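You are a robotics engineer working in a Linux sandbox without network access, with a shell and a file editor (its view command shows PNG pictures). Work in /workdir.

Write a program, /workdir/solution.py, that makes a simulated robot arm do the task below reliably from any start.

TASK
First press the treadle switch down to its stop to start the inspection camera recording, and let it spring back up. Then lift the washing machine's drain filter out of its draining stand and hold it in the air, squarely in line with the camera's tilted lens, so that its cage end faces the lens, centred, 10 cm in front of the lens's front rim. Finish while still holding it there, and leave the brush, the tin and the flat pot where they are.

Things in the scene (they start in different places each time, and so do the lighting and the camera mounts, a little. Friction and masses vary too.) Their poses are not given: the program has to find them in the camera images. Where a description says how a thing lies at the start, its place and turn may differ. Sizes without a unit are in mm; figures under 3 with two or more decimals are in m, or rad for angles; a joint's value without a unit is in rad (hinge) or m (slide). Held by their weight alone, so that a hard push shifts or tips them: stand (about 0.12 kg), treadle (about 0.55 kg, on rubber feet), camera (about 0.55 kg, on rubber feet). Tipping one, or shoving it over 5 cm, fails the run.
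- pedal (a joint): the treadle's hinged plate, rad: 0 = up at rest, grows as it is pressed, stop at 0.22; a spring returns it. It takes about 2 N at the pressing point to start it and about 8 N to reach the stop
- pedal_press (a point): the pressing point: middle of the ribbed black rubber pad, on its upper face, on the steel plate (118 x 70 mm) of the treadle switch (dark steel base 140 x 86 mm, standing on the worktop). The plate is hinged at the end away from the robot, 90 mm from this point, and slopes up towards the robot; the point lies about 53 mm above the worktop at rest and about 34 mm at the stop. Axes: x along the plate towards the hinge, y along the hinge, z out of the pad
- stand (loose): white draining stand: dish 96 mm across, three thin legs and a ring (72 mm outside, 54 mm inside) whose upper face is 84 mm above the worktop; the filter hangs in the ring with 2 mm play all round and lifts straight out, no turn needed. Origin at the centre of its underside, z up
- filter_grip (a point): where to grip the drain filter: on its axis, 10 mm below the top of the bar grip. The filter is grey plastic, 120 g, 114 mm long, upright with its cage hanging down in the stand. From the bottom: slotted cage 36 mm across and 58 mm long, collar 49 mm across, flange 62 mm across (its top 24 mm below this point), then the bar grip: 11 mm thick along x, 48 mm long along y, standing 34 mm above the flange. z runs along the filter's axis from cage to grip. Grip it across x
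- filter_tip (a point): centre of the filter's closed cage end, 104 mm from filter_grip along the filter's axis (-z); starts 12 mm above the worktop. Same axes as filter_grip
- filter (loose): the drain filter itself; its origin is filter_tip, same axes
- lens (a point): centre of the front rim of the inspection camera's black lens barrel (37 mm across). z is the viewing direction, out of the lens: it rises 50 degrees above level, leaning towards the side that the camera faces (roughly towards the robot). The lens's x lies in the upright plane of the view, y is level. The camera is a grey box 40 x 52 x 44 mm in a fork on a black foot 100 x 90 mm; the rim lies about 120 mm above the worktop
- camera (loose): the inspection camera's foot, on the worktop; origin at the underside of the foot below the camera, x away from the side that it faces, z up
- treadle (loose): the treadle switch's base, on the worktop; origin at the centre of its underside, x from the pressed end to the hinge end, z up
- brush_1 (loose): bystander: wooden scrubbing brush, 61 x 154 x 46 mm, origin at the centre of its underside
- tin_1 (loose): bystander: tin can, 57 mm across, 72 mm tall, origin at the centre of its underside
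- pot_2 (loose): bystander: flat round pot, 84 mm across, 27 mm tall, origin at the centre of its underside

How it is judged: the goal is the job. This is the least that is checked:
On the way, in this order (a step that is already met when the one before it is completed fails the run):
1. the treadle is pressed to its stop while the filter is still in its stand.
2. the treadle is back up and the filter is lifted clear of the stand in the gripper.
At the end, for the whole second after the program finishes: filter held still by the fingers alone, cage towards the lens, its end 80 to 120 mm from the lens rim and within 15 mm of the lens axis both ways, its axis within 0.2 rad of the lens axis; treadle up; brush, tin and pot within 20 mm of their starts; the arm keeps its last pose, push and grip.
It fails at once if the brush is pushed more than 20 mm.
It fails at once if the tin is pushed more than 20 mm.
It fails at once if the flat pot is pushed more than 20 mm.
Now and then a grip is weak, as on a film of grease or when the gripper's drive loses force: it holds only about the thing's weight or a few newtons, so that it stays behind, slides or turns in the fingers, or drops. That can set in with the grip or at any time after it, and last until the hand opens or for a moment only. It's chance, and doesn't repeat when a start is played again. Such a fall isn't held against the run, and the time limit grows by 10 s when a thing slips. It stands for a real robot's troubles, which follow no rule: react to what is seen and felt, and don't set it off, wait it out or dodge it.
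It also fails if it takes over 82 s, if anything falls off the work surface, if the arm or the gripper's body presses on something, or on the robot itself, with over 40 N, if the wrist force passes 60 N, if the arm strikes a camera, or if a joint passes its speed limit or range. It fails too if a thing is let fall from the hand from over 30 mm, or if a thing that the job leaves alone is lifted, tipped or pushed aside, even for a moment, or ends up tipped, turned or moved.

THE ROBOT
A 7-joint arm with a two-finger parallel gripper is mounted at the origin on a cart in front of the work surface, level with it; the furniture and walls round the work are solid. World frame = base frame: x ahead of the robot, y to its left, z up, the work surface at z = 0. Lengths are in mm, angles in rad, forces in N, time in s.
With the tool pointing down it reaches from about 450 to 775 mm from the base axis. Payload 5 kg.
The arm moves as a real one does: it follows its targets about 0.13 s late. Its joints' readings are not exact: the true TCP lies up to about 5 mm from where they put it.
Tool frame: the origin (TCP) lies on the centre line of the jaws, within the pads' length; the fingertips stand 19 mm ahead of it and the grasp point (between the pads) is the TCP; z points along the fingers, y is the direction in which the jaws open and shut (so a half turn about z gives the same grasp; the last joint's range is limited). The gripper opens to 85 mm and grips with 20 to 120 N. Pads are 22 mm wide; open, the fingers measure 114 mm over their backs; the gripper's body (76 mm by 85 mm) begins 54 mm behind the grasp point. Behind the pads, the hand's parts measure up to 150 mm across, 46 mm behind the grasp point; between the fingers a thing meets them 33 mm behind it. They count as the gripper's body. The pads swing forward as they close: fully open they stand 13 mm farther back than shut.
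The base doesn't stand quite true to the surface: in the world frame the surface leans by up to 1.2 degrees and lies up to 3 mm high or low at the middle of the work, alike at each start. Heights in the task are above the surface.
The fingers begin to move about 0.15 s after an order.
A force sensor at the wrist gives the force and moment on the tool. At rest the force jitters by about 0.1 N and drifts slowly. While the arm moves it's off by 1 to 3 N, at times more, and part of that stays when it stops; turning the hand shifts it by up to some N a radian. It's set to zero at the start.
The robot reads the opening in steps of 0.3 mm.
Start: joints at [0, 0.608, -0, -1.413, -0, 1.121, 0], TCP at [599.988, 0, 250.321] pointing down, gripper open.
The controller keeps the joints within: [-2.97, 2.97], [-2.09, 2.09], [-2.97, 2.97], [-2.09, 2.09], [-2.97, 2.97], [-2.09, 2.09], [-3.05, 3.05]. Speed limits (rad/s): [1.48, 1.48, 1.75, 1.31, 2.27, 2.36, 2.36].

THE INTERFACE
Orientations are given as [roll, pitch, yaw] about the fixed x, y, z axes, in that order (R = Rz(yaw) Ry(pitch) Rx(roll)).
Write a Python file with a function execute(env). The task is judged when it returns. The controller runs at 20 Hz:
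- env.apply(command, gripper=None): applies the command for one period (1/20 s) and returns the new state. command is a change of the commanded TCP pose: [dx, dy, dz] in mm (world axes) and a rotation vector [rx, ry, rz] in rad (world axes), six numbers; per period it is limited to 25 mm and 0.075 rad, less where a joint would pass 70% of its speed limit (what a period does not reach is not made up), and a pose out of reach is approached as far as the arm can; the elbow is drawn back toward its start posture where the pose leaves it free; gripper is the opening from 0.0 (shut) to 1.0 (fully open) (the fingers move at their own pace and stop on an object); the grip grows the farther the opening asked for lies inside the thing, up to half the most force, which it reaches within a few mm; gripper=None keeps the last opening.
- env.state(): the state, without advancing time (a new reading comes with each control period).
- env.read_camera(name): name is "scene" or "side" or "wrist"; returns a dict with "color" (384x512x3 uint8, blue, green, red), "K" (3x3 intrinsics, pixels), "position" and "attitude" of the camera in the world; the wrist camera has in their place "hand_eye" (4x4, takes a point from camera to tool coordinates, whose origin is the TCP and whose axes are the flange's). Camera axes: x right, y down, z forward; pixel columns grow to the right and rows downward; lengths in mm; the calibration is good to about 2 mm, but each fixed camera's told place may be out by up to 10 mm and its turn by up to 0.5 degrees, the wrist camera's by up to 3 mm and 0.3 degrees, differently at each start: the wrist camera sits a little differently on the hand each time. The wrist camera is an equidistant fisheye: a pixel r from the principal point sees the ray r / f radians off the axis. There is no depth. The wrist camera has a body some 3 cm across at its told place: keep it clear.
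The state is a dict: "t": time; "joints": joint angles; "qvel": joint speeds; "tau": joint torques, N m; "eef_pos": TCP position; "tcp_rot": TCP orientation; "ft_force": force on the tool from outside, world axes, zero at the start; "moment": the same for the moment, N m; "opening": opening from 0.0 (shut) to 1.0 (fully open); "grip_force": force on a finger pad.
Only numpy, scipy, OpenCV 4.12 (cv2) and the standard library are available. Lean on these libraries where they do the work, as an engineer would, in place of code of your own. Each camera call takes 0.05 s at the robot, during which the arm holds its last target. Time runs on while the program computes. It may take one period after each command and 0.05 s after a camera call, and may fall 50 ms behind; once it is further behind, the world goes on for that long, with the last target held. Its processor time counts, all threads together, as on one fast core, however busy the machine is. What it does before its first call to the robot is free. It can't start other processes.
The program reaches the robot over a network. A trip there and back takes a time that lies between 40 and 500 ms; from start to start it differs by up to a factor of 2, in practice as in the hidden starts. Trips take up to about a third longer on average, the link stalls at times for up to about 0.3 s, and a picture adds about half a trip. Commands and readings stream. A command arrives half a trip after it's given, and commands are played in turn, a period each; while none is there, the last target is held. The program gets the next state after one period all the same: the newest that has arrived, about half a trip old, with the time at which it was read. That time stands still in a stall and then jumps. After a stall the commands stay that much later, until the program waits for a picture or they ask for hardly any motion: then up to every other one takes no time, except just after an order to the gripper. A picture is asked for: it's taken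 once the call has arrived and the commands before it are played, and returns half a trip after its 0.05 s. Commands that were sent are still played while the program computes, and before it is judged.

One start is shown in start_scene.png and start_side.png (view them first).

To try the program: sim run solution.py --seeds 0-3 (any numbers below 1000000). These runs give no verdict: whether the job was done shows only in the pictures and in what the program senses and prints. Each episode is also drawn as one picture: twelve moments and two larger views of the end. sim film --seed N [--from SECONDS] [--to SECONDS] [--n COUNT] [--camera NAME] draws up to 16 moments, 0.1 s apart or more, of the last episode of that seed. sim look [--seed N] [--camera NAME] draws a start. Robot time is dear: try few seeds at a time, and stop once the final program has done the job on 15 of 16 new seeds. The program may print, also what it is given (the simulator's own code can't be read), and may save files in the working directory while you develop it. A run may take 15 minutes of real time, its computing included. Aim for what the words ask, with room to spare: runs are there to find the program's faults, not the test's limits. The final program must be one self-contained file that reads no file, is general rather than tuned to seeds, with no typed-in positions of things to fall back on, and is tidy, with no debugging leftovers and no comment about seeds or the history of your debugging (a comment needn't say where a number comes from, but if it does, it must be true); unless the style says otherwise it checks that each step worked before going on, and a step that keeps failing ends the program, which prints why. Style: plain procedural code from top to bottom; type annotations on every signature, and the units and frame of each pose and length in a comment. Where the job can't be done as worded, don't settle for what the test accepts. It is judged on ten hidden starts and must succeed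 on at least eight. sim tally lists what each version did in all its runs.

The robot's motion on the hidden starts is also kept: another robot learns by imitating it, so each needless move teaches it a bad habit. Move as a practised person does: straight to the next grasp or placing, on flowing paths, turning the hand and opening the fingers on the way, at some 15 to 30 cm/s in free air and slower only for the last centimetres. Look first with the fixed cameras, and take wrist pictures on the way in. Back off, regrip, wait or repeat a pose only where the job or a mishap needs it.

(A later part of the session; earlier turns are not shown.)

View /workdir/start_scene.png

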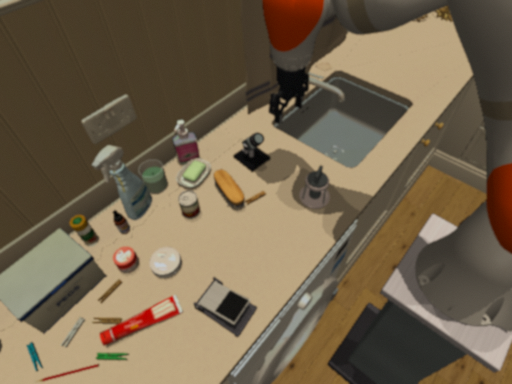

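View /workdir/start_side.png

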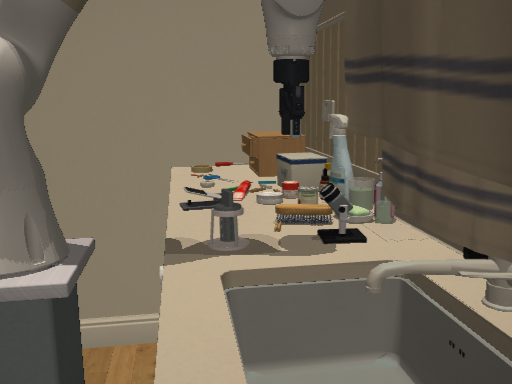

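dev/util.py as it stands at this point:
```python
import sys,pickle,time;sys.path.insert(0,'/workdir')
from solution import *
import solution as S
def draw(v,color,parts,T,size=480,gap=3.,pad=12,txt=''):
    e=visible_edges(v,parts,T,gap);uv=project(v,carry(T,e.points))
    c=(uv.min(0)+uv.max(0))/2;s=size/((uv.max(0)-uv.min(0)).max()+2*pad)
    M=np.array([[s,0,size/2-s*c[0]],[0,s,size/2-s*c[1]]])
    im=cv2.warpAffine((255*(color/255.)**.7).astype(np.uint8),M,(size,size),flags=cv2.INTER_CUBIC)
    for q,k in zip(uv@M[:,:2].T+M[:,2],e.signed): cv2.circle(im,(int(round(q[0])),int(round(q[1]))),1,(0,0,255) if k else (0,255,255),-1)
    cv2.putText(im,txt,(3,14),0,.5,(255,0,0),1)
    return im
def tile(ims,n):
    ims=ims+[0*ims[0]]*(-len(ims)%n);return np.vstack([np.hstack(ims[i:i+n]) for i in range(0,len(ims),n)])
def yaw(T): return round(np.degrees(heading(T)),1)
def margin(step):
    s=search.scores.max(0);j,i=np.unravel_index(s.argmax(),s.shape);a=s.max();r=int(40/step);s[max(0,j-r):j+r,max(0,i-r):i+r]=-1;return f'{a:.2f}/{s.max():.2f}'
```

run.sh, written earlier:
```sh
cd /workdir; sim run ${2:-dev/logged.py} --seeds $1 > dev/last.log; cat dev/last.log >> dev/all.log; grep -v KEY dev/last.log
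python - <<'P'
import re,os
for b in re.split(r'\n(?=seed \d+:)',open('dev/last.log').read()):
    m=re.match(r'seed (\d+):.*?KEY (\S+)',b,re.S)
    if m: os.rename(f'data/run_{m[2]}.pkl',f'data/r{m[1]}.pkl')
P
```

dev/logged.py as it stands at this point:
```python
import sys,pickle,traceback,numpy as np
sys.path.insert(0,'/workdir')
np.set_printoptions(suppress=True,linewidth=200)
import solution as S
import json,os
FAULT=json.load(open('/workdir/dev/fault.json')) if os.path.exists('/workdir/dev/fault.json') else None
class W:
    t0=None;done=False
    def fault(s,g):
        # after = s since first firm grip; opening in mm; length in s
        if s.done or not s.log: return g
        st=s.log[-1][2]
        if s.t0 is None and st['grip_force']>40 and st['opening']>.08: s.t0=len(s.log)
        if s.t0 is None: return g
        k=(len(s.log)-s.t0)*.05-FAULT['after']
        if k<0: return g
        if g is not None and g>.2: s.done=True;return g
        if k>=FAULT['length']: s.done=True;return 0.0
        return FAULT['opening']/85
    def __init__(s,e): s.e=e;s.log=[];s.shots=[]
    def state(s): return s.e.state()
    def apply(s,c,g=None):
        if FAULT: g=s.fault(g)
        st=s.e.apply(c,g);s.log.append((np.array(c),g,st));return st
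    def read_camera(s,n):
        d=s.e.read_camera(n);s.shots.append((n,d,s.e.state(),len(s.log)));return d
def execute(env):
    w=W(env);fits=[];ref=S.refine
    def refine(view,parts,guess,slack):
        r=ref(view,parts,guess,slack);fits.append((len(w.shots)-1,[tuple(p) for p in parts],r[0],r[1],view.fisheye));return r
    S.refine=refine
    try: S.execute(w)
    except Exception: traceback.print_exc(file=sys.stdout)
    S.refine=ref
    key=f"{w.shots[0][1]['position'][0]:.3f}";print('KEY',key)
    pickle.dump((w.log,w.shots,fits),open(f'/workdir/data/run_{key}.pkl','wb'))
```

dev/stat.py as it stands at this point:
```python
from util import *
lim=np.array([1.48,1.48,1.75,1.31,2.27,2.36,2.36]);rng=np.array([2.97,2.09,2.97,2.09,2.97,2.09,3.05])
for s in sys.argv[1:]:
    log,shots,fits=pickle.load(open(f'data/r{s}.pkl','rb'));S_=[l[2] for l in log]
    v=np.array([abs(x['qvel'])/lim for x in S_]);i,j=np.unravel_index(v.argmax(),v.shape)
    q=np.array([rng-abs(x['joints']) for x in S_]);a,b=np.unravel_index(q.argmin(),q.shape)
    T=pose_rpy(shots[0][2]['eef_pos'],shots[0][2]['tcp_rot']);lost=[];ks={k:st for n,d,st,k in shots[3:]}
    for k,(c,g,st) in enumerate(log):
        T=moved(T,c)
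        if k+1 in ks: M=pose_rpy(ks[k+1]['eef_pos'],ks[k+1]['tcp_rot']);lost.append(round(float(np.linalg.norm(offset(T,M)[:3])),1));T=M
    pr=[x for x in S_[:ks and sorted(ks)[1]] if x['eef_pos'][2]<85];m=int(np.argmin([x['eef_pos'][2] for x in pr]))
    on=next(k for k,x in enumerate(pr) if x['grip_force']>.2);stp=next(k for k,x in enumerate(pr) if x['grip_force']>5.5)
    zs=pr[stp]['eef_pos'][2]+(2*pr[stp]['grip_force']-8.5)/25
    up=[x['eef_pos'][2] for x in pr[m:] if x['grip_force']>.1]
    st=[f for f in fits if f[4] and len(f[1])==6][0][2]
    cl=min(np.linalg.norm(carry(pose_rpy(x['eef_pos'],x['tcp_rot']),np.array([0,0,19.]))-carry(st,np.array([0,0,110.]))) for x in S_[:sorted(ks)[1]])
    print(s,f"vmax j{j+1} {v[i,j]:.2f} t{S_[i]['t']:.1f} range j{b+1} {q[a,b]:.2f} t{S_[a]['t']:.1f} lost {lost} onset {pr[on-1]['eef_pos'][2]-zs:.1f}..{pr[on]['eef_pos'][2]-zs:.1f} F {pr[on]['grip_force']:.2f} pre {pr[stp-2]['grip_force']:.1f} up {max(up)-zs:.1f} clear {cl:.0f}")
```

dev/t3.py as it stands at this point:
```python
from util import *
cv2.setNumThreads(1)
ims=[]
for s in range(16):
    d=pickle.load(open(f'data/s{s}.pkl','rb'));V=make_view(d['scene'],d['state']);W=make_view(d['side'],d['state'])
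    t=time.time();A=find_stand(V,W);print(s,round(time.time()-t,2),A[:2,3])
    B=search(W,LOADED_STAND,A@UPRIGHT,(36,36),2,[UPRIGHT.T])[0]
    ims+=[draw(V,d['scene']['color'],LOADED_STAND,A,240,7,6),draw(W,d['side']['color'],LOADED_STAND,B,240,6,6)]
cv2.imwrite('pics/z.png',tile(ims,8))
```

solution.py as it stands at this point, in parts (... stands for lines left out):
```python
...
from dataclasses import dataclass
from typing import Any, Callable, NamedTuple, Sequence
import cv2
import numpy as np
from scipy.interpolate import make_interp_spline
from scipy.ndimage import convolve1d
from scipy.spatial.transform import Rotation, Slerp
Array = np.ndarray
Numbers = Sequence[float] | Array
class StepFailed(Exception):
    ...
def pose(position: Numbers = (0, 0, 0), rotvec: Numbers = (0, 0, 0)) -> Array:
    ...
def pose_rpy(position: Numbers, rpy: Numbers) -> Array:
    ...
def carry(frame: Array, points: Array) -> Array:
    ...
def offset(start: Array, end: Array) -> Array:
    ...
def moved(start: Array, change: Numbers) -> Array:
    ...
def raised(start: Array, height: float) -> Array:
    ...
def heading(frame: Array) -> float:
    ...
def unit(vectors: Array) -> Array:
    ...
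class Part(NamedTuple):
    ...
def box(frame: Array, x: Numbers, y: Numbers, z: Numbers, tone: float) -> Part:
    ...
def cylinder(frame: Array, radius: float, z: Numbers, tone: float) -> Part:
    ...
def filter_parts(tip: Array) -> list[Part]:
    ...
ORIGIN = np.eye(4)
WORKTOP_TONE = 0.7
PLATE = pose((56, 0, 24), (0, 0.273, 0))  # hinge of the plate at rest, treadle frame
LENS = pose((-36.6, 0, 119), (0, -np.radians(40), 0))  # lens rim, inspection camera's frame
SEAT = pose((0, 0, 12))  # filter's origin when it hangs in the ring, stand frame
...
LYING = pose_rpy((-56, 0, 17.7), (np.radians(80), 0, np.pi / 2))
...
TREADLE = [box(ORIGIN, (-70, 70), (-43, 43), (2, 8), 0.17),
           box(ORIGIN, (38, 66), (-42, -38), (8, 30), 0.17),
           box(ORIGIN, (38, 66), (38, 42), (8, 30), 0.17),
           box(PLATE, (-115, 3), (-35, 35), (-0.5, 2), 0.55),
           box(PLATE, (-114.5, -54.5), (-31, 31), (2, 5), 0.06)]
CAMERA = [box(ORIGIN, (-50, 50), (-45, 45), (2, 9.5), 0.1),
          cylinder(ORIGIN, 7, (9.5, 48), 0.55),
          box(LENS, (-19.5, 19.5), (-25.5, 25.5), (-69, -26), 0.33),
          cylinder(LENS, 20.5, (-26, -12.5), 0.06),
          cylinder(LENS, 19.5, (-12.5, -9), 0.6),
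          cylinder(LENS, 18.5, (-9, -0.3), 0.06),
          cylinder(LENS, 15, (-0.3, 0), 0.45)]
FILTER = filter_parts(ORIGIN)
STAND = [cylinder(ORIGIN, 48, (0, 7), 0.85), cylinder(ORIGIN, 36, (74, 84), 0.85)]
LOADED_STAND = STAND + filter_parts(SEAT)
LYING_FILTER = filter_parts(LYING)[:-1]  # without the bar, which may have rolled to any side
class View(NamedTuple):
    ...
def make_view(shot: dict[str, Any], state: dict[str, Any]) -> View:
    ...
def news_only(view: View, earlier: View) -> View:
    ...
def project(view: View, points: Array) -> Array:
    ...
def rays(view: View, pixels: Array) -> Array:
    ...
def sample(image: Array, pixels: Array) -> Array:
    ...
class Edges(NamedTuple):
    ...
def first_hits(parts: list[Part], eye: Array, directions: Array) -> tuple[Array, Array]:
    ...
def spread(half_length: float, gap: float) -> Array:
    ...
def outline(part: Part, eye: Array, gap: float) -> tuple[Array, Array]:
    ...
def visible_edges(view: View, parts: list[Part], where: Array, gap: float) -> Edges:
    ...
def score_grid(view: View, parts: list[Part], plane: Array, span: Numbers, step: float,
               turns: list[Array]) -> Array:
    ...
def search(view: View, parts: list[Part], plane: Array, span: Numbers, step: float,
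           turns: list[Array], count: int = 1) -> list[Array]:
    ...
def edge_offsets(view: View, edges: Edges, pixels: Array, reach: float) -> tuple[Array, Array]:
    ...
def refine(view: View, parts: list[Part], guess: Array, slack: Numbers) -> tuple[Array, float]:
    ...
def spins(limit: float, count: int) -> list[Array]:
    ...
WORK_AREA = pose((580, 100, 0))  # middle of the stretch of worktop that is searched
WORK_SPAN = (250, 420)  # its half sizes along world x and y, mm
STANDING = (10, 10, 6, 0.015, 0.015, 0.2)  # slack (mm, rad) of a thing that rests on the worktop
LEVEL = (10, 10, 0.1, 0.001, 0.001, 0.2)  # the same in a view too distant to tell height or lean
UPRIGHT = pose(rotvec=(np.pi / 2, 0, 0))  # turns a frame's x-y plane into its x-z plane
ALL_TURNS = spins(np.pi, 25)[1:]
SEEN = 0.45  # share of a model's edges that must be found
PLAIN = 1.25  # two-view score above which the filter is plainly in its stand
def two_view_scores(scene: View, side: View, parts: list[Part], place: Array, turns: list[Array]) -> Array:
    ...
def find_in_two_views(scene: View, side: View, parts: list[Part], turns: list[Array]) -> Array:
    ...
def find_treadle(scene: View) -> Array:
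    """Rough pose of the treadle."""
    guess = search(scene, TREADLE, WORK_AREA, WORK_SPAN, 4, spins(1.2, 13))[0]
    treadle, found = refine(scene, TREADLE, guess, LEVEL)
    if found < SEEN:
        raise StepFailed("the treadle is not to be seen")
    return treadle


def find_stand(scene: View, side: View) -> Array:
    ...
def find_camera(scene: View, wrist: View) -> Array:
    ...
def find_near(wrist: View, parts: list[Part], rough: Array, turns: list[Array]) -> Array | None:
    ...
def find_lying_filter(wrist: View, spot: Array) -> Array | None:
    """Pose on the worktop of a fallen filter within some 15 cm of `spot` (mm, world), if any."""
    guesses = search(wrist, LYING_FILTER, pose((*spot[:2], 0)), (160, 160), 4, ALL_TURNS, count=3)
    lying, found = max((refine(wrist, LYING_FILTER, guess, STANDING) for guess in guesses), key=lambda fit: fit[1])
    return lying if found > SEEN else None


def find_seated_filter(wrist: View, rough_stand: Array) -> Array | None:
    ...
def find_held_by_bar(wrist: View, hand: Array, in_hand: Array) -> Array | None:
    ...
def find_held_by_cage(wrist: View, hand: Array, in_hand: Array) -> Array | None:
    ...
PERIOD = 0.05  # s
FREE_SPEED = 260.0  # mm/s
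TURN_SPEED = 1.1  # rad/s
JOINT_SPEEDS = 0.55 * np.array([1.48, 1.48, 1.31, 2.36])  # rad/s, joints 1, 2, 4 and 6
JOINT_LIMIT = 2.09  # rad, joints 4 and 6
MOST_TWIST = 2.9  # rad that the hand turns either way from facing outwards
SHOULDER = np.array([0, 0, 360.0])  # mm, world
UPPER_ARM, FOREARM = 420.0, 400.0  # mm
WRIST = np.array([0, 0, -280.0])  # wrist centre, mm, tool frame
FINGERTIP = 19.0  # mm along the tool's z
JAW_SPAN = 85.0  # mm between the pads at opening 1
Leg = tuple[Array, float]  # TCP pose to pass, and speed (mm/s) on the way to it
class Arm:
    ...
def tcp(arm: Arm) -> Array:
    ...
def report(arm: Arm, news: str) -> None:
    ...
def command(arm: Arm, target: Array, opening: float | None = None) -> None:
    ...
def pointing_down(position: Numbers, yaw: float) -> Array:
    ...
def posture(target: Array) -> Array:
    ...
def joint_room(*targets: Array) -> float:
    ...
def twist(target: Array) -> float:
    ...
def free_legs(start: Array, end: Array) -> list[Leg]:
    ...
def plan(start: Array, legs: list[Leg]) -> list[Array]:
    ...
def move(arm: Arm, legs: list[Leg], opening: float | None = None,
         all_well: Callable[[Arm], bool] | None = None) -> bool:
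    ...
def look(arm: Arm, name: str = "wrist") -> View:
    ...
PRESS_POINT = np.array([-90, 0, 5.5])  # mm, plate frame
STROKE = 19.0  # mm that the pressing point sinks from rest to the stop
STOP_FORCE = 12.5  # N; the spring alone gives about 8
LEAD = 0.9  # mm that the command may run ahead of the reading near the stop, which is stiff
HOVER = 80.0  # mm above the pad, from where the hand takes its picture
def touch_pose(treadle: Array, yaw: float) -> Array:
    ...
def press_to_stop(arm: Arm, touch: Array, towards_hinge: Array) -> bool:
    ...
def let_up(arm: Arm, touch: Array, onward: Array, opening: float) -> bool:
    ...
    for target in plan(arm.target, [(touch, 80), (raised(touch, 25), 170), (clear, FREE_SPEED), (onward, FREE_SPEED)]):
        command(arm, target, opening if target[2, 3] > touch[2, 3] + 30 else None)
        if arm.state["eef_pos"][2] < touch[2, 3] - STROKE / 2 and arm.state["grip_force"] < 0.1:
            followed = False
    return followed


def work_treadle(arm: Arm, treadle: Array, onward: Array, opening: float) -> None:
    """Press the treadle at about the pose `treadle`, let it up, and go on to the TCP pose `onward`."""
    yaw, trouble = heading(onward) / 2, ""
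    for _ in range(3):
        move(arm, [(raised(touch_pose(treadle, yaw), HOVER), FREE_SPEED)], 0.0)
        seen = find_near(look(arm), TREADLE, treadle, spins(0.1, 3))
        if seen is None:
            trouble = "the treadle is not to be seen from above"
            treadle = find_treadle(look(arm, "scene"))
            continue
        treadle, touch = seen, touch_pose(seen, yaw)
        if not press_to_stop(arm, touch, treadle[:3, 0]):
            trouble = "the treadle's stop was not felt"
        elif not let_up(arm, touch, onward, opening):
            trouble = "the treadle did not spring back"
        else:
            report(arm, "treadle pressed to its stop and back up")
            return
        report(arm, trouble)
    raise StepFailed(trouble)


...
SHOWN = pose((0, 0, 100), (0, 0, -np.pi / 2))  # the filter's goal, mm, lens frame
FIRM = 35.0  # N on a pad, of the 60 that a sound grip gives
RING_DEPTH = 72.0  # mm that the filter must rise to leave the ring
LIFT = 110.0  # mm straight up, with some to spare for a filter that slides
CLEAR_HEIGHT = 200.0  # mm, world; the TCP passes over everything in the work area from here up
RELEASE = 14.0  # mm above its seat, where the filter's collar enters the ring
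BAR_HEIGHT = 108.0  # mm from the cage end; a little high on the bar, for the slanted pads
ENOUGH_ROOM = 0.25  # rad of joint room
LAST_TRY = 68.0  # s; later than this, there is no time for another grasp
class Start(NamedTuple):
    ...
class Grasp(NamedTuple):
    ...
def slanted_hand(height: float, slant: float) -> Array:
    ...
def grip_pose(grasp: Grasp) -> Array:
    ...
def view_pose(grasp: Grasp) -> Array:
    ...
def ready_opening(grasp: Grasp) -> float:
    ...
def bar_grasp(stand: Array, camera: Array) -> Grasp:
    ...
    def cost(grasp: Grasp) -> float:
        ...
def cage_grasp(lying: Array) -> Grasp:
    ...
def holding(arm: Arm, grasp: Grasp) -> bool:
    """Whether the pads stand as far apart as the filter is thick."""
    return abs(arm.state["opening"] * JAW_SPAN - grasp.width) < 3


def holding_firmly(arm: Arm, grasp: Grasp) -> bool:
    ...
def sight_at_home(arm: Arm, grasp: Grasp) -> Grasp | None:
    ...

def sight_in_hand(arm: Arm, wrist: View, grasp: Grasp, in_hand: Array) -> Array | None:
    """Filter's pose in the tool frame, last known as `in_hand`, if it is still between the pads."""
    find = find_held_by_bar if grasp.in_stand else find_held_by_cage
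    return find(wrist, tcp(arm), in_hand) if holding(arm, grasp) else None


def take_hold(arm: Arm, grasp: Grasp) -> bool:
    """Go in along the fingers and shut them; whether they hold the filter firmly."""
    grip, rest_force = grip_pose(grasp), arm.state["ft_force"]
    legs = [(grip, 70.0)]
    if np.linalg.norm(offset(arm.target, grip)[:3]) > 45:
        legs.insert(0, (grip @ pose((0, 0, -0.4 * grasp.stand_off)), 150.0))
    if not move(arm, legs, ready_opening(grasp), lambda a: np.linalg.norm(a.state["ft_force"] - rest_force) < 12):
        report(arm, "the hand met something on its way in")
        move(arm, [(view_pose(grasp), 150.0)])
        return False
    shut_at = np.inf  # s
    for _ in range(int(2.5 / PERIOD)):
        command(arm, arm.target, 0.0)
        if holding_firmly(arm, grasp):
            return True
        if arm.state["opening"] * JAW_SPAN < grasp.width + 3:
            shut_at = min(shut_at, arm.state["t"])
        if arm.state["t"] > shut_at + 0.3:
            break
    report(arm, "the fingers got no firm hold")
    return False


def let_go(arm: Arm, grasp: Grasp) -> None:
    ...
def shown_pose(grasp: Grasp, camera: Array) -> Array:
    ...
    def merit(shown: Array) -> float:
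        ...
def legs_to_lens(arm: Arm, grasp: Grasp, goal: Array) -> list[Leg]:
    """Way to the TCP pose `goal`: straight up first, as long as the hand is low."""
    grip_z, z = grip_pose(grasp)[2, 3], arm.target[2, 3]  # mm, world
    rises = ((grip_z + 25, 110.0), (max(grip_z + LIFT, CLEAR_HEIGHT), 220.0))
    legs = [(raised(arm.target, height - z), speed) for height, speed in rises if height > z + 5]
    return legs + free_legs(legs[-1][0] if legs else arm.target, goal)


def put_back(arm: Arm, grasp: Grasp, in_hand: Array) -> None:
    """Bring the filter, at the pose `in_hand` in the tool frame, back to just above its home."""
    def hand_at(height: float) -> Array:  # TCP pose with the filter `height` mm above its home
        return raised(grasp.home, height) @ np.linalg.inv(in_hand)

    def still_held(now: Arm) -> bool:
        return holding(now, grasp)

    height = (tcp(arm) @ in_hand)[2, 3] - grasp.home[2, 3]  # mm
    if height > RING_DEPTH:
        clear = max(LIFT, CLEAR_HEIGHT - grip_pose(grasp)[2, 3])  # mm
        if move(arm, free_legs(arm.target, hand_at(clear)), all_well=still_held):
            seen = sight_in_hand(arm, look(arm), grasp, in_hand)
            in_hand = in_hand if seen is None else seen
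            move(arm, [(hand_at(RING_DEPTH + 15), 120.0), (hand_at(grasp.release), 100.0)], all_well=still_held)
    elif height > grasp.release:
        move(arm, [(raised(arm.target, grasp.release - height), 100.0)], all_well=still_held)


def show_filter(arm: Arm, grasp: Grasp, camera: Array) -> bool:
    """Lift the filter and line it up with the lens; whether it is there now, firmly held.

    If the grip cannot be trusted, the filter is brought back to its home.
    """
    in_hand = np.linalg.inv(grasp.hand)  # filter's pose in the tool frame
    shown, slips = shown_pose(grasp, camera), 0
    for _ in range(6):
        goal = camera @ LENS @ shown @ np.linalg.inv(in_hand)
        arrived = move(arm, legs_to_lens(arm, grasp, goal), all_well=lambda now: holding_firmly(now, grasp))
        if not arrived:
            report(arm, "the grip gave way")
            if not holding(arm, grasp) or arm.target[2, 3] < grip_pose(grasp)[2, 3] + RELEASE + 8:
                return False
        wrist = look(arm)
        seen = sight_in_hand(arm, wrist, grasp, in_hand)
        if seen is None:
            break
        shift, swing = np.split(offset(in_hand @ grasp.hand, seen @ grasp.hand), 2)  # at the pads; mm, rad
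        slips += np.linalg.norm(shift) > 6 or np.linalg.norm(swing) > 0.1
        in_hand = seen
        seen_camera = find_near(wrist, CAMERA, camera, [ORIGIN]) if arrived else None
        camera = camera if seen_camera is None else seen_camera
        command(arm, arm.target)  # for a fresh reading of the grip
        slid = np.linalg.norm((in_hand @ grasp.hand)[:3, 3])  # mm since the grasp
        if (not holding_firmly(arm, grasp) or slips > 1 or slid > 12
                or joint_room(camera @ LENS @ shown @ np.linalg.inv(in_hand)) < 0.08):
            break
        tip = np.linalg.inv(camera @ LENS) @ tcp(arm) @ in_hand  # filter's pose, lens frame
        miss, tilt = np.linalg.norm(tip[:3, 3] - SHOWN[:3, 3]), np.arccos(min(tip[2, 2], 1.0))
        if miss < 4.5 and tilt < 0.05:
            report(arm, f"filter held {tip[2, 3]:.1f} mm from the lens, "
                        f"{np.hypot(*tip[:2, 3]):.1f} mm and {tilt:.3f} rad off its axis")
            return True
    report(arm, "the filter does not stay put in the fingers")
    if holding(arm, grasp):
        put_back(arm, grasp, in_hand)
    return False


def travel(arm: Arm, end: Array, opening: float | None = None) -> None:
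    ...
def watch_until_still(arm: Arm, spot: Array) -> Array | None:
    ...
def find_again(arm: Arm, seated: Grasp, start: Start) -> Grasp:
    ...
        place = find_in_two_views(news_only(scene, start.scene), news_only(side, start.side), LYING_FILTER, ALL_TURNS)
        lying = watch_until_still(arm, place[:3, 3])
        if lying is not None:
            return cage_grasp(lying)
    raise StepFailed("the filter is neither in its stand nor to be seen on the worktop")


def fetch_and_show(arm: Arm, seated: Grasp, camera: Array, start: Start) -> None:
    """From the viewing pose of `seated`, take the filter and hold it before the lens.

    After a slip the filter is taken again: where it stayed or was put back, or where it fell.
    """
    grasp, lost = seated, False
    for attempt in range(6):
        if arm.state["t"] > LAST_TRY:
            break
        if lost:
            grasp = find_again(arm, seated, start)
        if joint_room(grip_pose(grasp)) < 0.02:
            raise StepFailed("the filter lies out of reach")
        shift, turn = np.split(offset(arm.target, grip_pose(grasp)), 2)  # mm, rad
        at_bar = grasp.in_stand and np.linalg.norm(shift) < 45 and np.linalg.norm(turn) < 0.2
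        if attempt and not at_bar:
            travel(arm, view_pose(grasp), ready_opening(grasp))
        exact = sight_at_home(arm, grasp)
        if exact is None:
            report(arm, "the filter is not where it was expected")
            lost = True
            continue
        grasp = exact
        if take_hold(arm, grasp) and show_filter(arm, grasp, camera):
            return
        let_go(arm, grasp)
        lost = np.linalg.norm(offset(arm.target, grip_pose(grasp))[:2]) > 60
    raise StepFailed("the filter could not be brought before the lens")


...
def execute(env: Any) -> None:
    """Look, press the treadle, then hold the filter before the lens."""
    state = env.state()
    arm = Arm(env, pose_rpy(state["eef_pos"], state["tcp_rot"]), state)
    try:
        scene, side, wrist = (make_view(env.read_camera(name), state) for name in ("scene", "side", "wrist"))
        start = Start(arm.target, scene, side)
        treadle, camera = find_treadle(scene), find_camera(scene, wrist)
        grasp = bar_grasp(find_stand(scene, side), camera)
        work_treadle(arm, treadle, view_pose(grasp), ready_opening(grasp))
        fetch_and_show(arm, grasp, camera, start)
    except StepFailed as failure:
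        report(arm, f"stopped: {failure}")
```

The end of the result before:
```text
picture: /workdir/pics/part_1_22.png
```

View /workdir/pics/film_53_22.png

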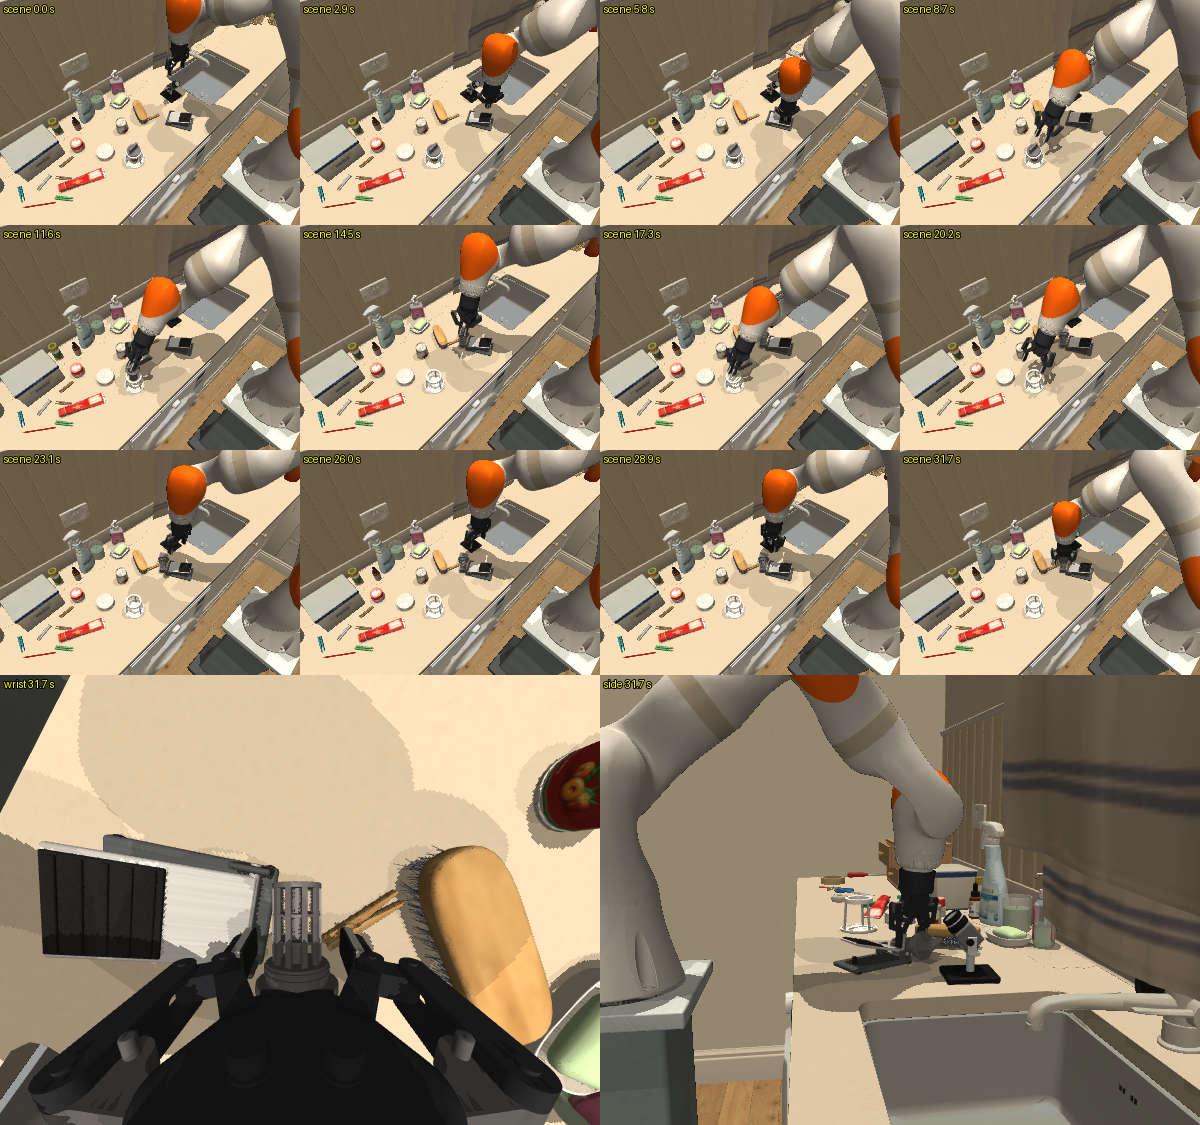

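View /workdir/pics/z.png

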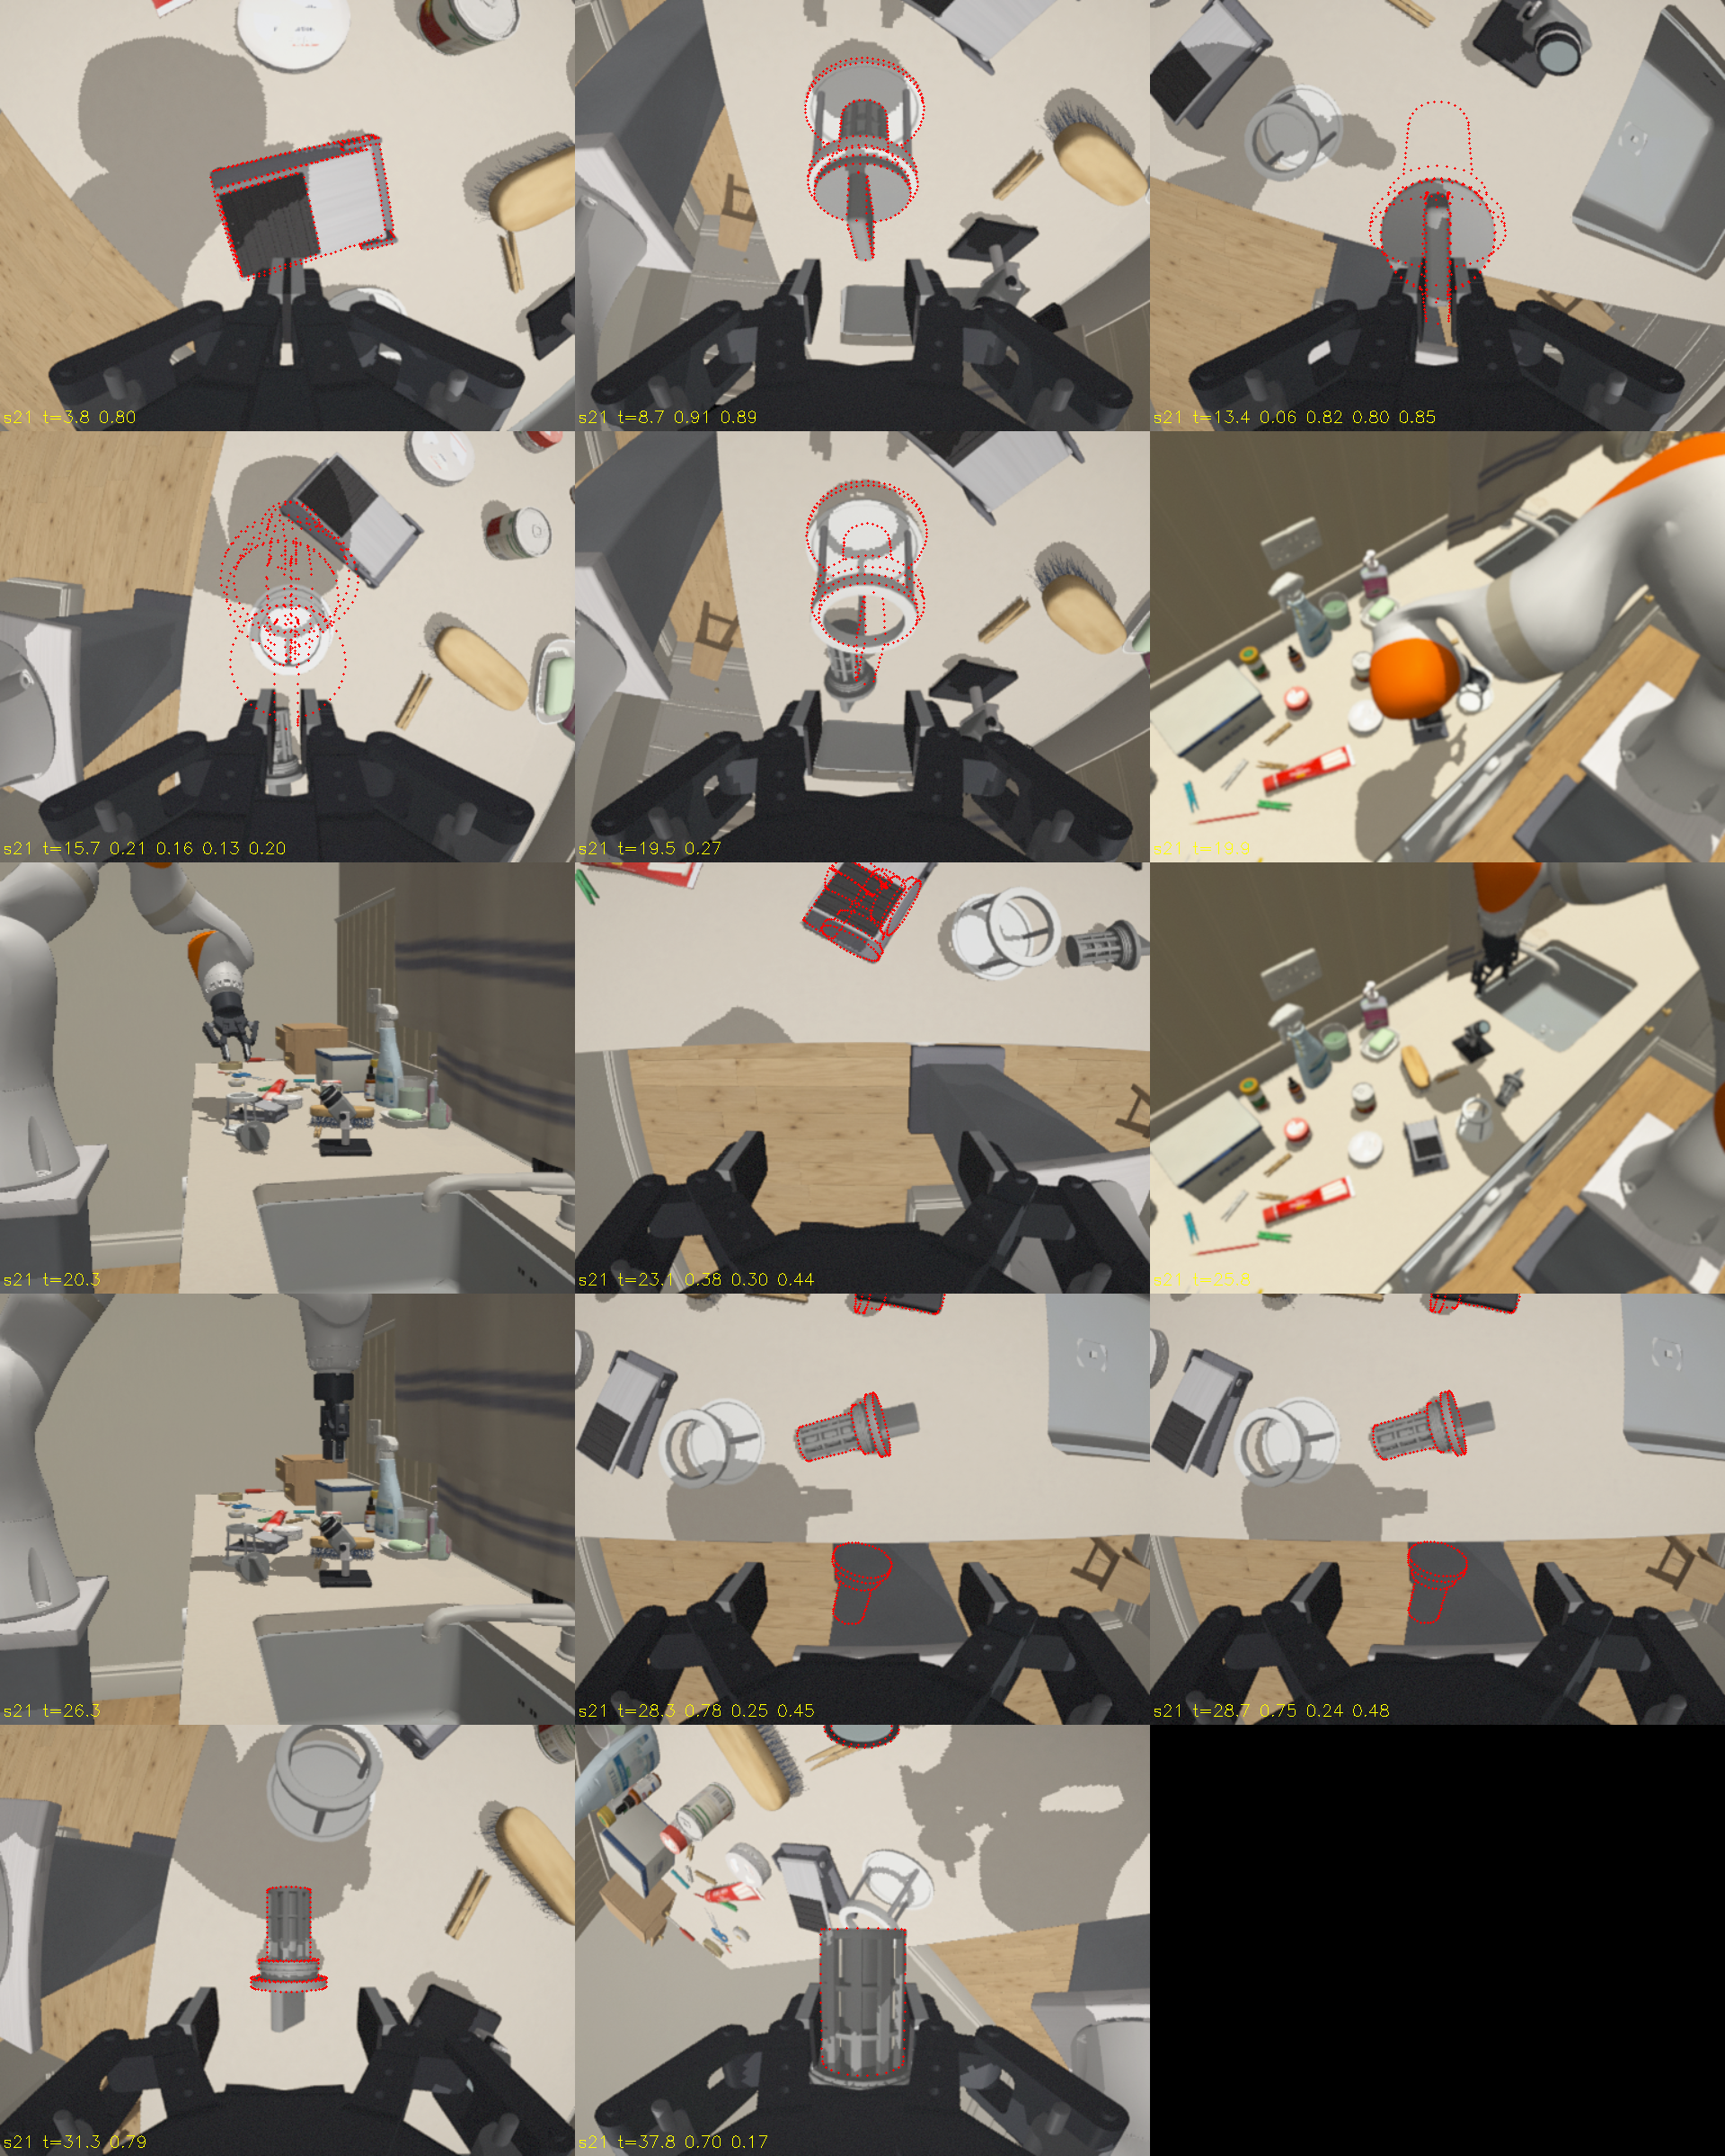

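```bash
cd /workdir; python - <<'E'
s=open('solution.py').read()
def rep(a,b):
    global s
    assert s.count(a)==1,(s.count(a),a); s=s.replace(a,b)
rep("    return lying if found > SEEN else None\n","    return lying if found > SEEN + 0.1 else None  # so few edges are easily matched by chance\n")
rep('''    """Whether the pads stand as far apart as the filter is thick."""
    return abs(arm.state["opening"] * JAW_SPAN - grasp.width) < 3''','''    """Whether the pads touch something as thick as the filter."""
    return abs(arm.state["opening"] * JAW_SPAN - grasp.width) < 3 and arm.state["grip_force"] > 0.2''')
a=s.index('def put_back');b=s.index('def show_filter')
s=s[:a]+'''def put_back(arm: Arm, grasp: Grasp, in_hand: Array) -> None:
    """Bring the filter, at the pose `in_hand` in the tool frame, back to just above its home."""
    def still_held(now: Arm) -> bool:
        return holding(now, grasp)

    height = (tcp(arm) @ in_hand)[2, 3] - grasp.home[2, 3]  # mm
    if height <= RING_DEPTH:
        if height > grasp.release:
            move(arm, [(raised(arm.target, grasp.release - height), 100.0)], all_well=still_held)
        return
    above = raised(grasp.home, max(LIFT, CLEAR_HEIGHT - grip_pose(grasp)[2, 3]))  # filter's pose
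    if not move(arm, free_legs(arm.target, above @ np.linalg.inv(in_hand)), all_well=still_held):
        return
    seen = sight_in_hand(arm, look(arm), grasp, in_hand)
    if seen is not None:
        move(arm, [(raised(grasp.home, height) @ np.linalg.inv(seen), speed)
                   for height, speed in ((RING_DEPTH + 15, 120.0), (grasp.release, 100.0))], all_well=still_held)
    elif holding(arm, grasp):
        raise StepFailed("cannot see how the filter sits in the fingers")


'''+s[b:]
rep('''def take_hold(''','''def fingers_fit(grasp: Grasp, things: list[tuple[list[Part], Array]]) -> bool:
    """Whether the open fingertips can come down clear of the things, given as models and poses."""
    inner = ready_opening(grasp) * JAW_SPAN / 2  # mm
    corners = [(x, side * y, FINGERTIP) for x in (-11, 0, 11) for y in (inner, inner + 8) for side in (-1, 1)]
    for parts, where in things:
        hand = np.linalg.inv(where) @ grip_pose(grasp)  # TCP pose in the thing's frame
        source = carry(hand, np.array([0, 0, -1000.0]))  # far behind the hand; mm, thing's frame
        lines = carry(hand, np.array(corners)) - source
        if (first_hits(parts, source, unit(lines))[0] < np.linalg.norm(lines, axis=1)).any():
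            return False
    return True


def take_hold(''')
rep('''def work_treadle(arm: Arm, treadle: Array, onward: Array, opening: float) -> None:
    """Press the treadle at about the pose `treadle`, let it up, and go on to the TCP pose `onward`."""''','''def work_treadle(arm: Arm, treadle: Array, onward: Array, opening: float) -> Array:
    """Press the treadle, let it up, and go on to the TCP pose `onward`; the treadle's exact pose."""''')
rep('''back up")
            return
''','''back up")
            return treadle
''')
rep("def fetch_and_show(arm: Arm, seated: Grasp, camera: Array, start: Start)","def fetch_and_show(arm: Arm, seated: Grasp, treadle: Array, camera: Array, start: Start)")
rep('''        grasp = exact
        if take_hold''','''        grasp = exact
        if grasp.in_stand:
            seated = grasp
        elif not fingers_fit(grasp, [(TREADLE, treadle), (CAMERA, camera), (STAND, seated.home @ np.linalg.inv(SEAT))]):
            raise StepFailed("the fallen filter lies too close to another thing for the fingers")
        if take_hold''')
rep('''        work_treadle(arm, treadle, view_pose(grasp), ready_opening(grasp))
        fetch_and_show(arm, grasp, camera, start)''','''        treadle = work_treadle(arm, treadle, view_pose(grasp), ready_opening(grasp))
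        fetch_and_show(arm, grasp, treadle, camera, start)''')
open('solution.py','w').write(s)
s=open('dev/logged.py').read()
s=s.replace("    S.refine=ref\n","    S.refine=ref\n    for n in ('side','scene'): w.read_camera(n)\n")
open('dev/logged.py','w').write(s)
E
rm dev/fault.json; bash dev/run.sh 23-28 | grep -v drawn
cat > dev/indep.py <<'E'
from util import *
np.set_printoptions(suppress=True,precision=1,linewidth=200)
ims=[]
for s in sys.argv[1:]:
    log,shots,fits=pickle.load(open(f'data/r{s}.pkl','rb'))
    cam=[f for f in fits if len(f[1])==7][-1][2];n,d,st,k=shots[-2];v=make_view(d,st)
    wall=pose(cam[:3,3])@UPRIGHT
    C=search(v,CAMERA,wall,(36,36),1.5,[np.linalg.inv(wall)@cam])[0];C,q=refine(v,CAMERA,C,(5,.1,5,.001,.01,.001))
    G=C@LENS@SHOWN;wall=pose(G[:3,3])@UPRIGHT
    F=search(v,FILTER[:-1],wall,(20,20),1,[t@np.linalg.inv(wall)@G for t in spins(.2,21)])[0]
    o=np.linalg.inv(C@LENS)@F;print(s,'side view: tip in lens frame',o[:3,3],'tilt',round(float(np.arccos(min(1,o[2,2]))),3))
    im=draw(v,d['color'],CAMERA+filter_parts(LENS@SHOWN),C,600,4);ims.append(im)
    tr=[f for f in fits if len(f[1])==5 and f[4]][0][2];print('   pad radius',np.hypot(*touch_pose(tr,0)[:2,3]).round())
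cv2.imwrite('pics/z.png',tile(ims,3))
E
python dev/indep.py 23 24 25 26 27 28; python dev/stat.py 23 24 25 26 27 28
```

View /workdir/pics/z.png

```text
seed 23: ran (15.42 s, 0.67 s of it while the program computed)
  peaks (forces smoothed over 0.04 s; joint_speed as a share of its limit): {'wrist_N': 23.49, 'joint_speed': 0.39}
  printed:
    8.2 s: treadle pressed to its stop and back up
    13.3 s: filter held 102.0 mm from the lens, 0.4 mm and 0.022 rad off its axis
seed 24: ran (16.53 s, 0.83 s of it while the program computed)
  peaks (forces smoothed over 0.04 s; joint_speed as a share of its limit): {'wrist_N': 26.85, 'joint_speed': 0.53}
  printed:
    7.3 s: treadle pressed to its stop and back up
    14.1 s: filter held 100.1 mm from the lens, 1.3 mm and 0.005 rad off its axis
seed 25: ran (16.12 s, 0.65 s of it while the program computed)
  peaks (forces smoothed over 0.04 s; joint_speed as a share of its limit): {'wrist_N': 20.65, 'joint_speed': 0.32}
  printed:
    8.5 s: treadle pressed to its stop and back up
    14.0 s: filter held 101.7 mm from the lens, 1.4 mm and 0.027 rad off its axis
seed 26: ran (17.52 s, 0.83 s of it while the program computed)
  peaks (forces smoothed over 0.04 s; joint_speed as a share of its limit): {'wrist_N': 18.2, 'joint_speed': 0.45}
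  printed:
    9.6 s: treadle pressed to its stop and back up
    15.6 s: filter held 99.8 mm from the lens, 0.7 mm and 0.001 rad off its axis
seed 27: ran (15.37 s, 0.63 s of it while the program computed)
  peaks (forces smoothed over 0.04 s; joint_speed as a share of its limit): {'wrist_N': 22.18, 'joint_speed': 0.53}
  printed:
    7.7 s: treadle pressed to its stop and back up
    13.3 s: filter held 102.4 mm from the lens, 1.2 mm and 0.011 rad off its axis
seed 28: ran (16.14 s, 0.68 s of it while the program computed)
  peaks (forces smoothed over 0.04 s; joint_speed as a share of its limit): {'wrist_N': 24.38, 'joint_speed': 0.38}
  printed:
    8.2 s: treadle pressed to its stop and back up
    14.0 s: filter held 101.5 mm from the lens, 2.0 mm and 0.024 rad off its axis
6 run
23 side view: tip in lens frame [  0.   0. 100.] tilt 0.0
   pad radius 483.0
24 side view: tip in lens frame [-3.3 -0.3 97.6] tilt 0.079
   pad radius 475.0
25 side view: tip in lens frame [  1.4  -0.1 100.1] tilt 0.04
   pad radius 562.0
26 side view: tip in lens frame [-1.2 -0.  97.1] tilt 0.02
   pad radius 617.0
27 side view: tip in lens frame [ 3.6 -0.6 98.2] tilt 0.04
   pad radius 548.0
28 side view: tip in lens frame [ 0.1  0.2 98.6] tilt 0.0
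   pad radius 564.0
23 vmax j6 0.39 t7.7 range j4 0.20 t6.4 lost [0.1, 0.2, 0.1, 0.0] onset 19.7..18.4 F 1.31 pre 4.4 up 16.0 clear 101
24 vmax j4 0.52 t2.7 range j4 0.17 t6.0 lost [0.1, 0.0, 0.2, 0.1, 0.0] onset 19.0..17.7 F 1.44 pre 4.3 up 16.6 clear 80
25 vmax j6 0.31 t7.9 range j4 0.31 t14.0 lost [0.0, 0.2, 0.1, 0.0] onset 20.0..18.7 F 1.30 pre 4.2 up 18.4 clear 94
26 vmax j1 0.45 t8.3 range j4 0.19 t15.6 lost [0.2, 0.2, 0.1, 0.0, 0.0] onset 20.2..17.8 F 1.51 pre 4.8 up 16.0 clear 51
27 vmax j7 0.52 t12.5 range j4 0.23 t9.2 lost [0.1, 0.1, 0.3, 0.1] onset 20.4..18.8 F 1.31 pre 4.7 up 15.9 clear 75
28 vmax j7 0.38 t13.2 range j4 0.41 t14.0 lost [0.1, 0.1, 0.1, 0.0] onset 19.8..18.0 F 1.36 pre 4.5 up 16.3 clear 79
```

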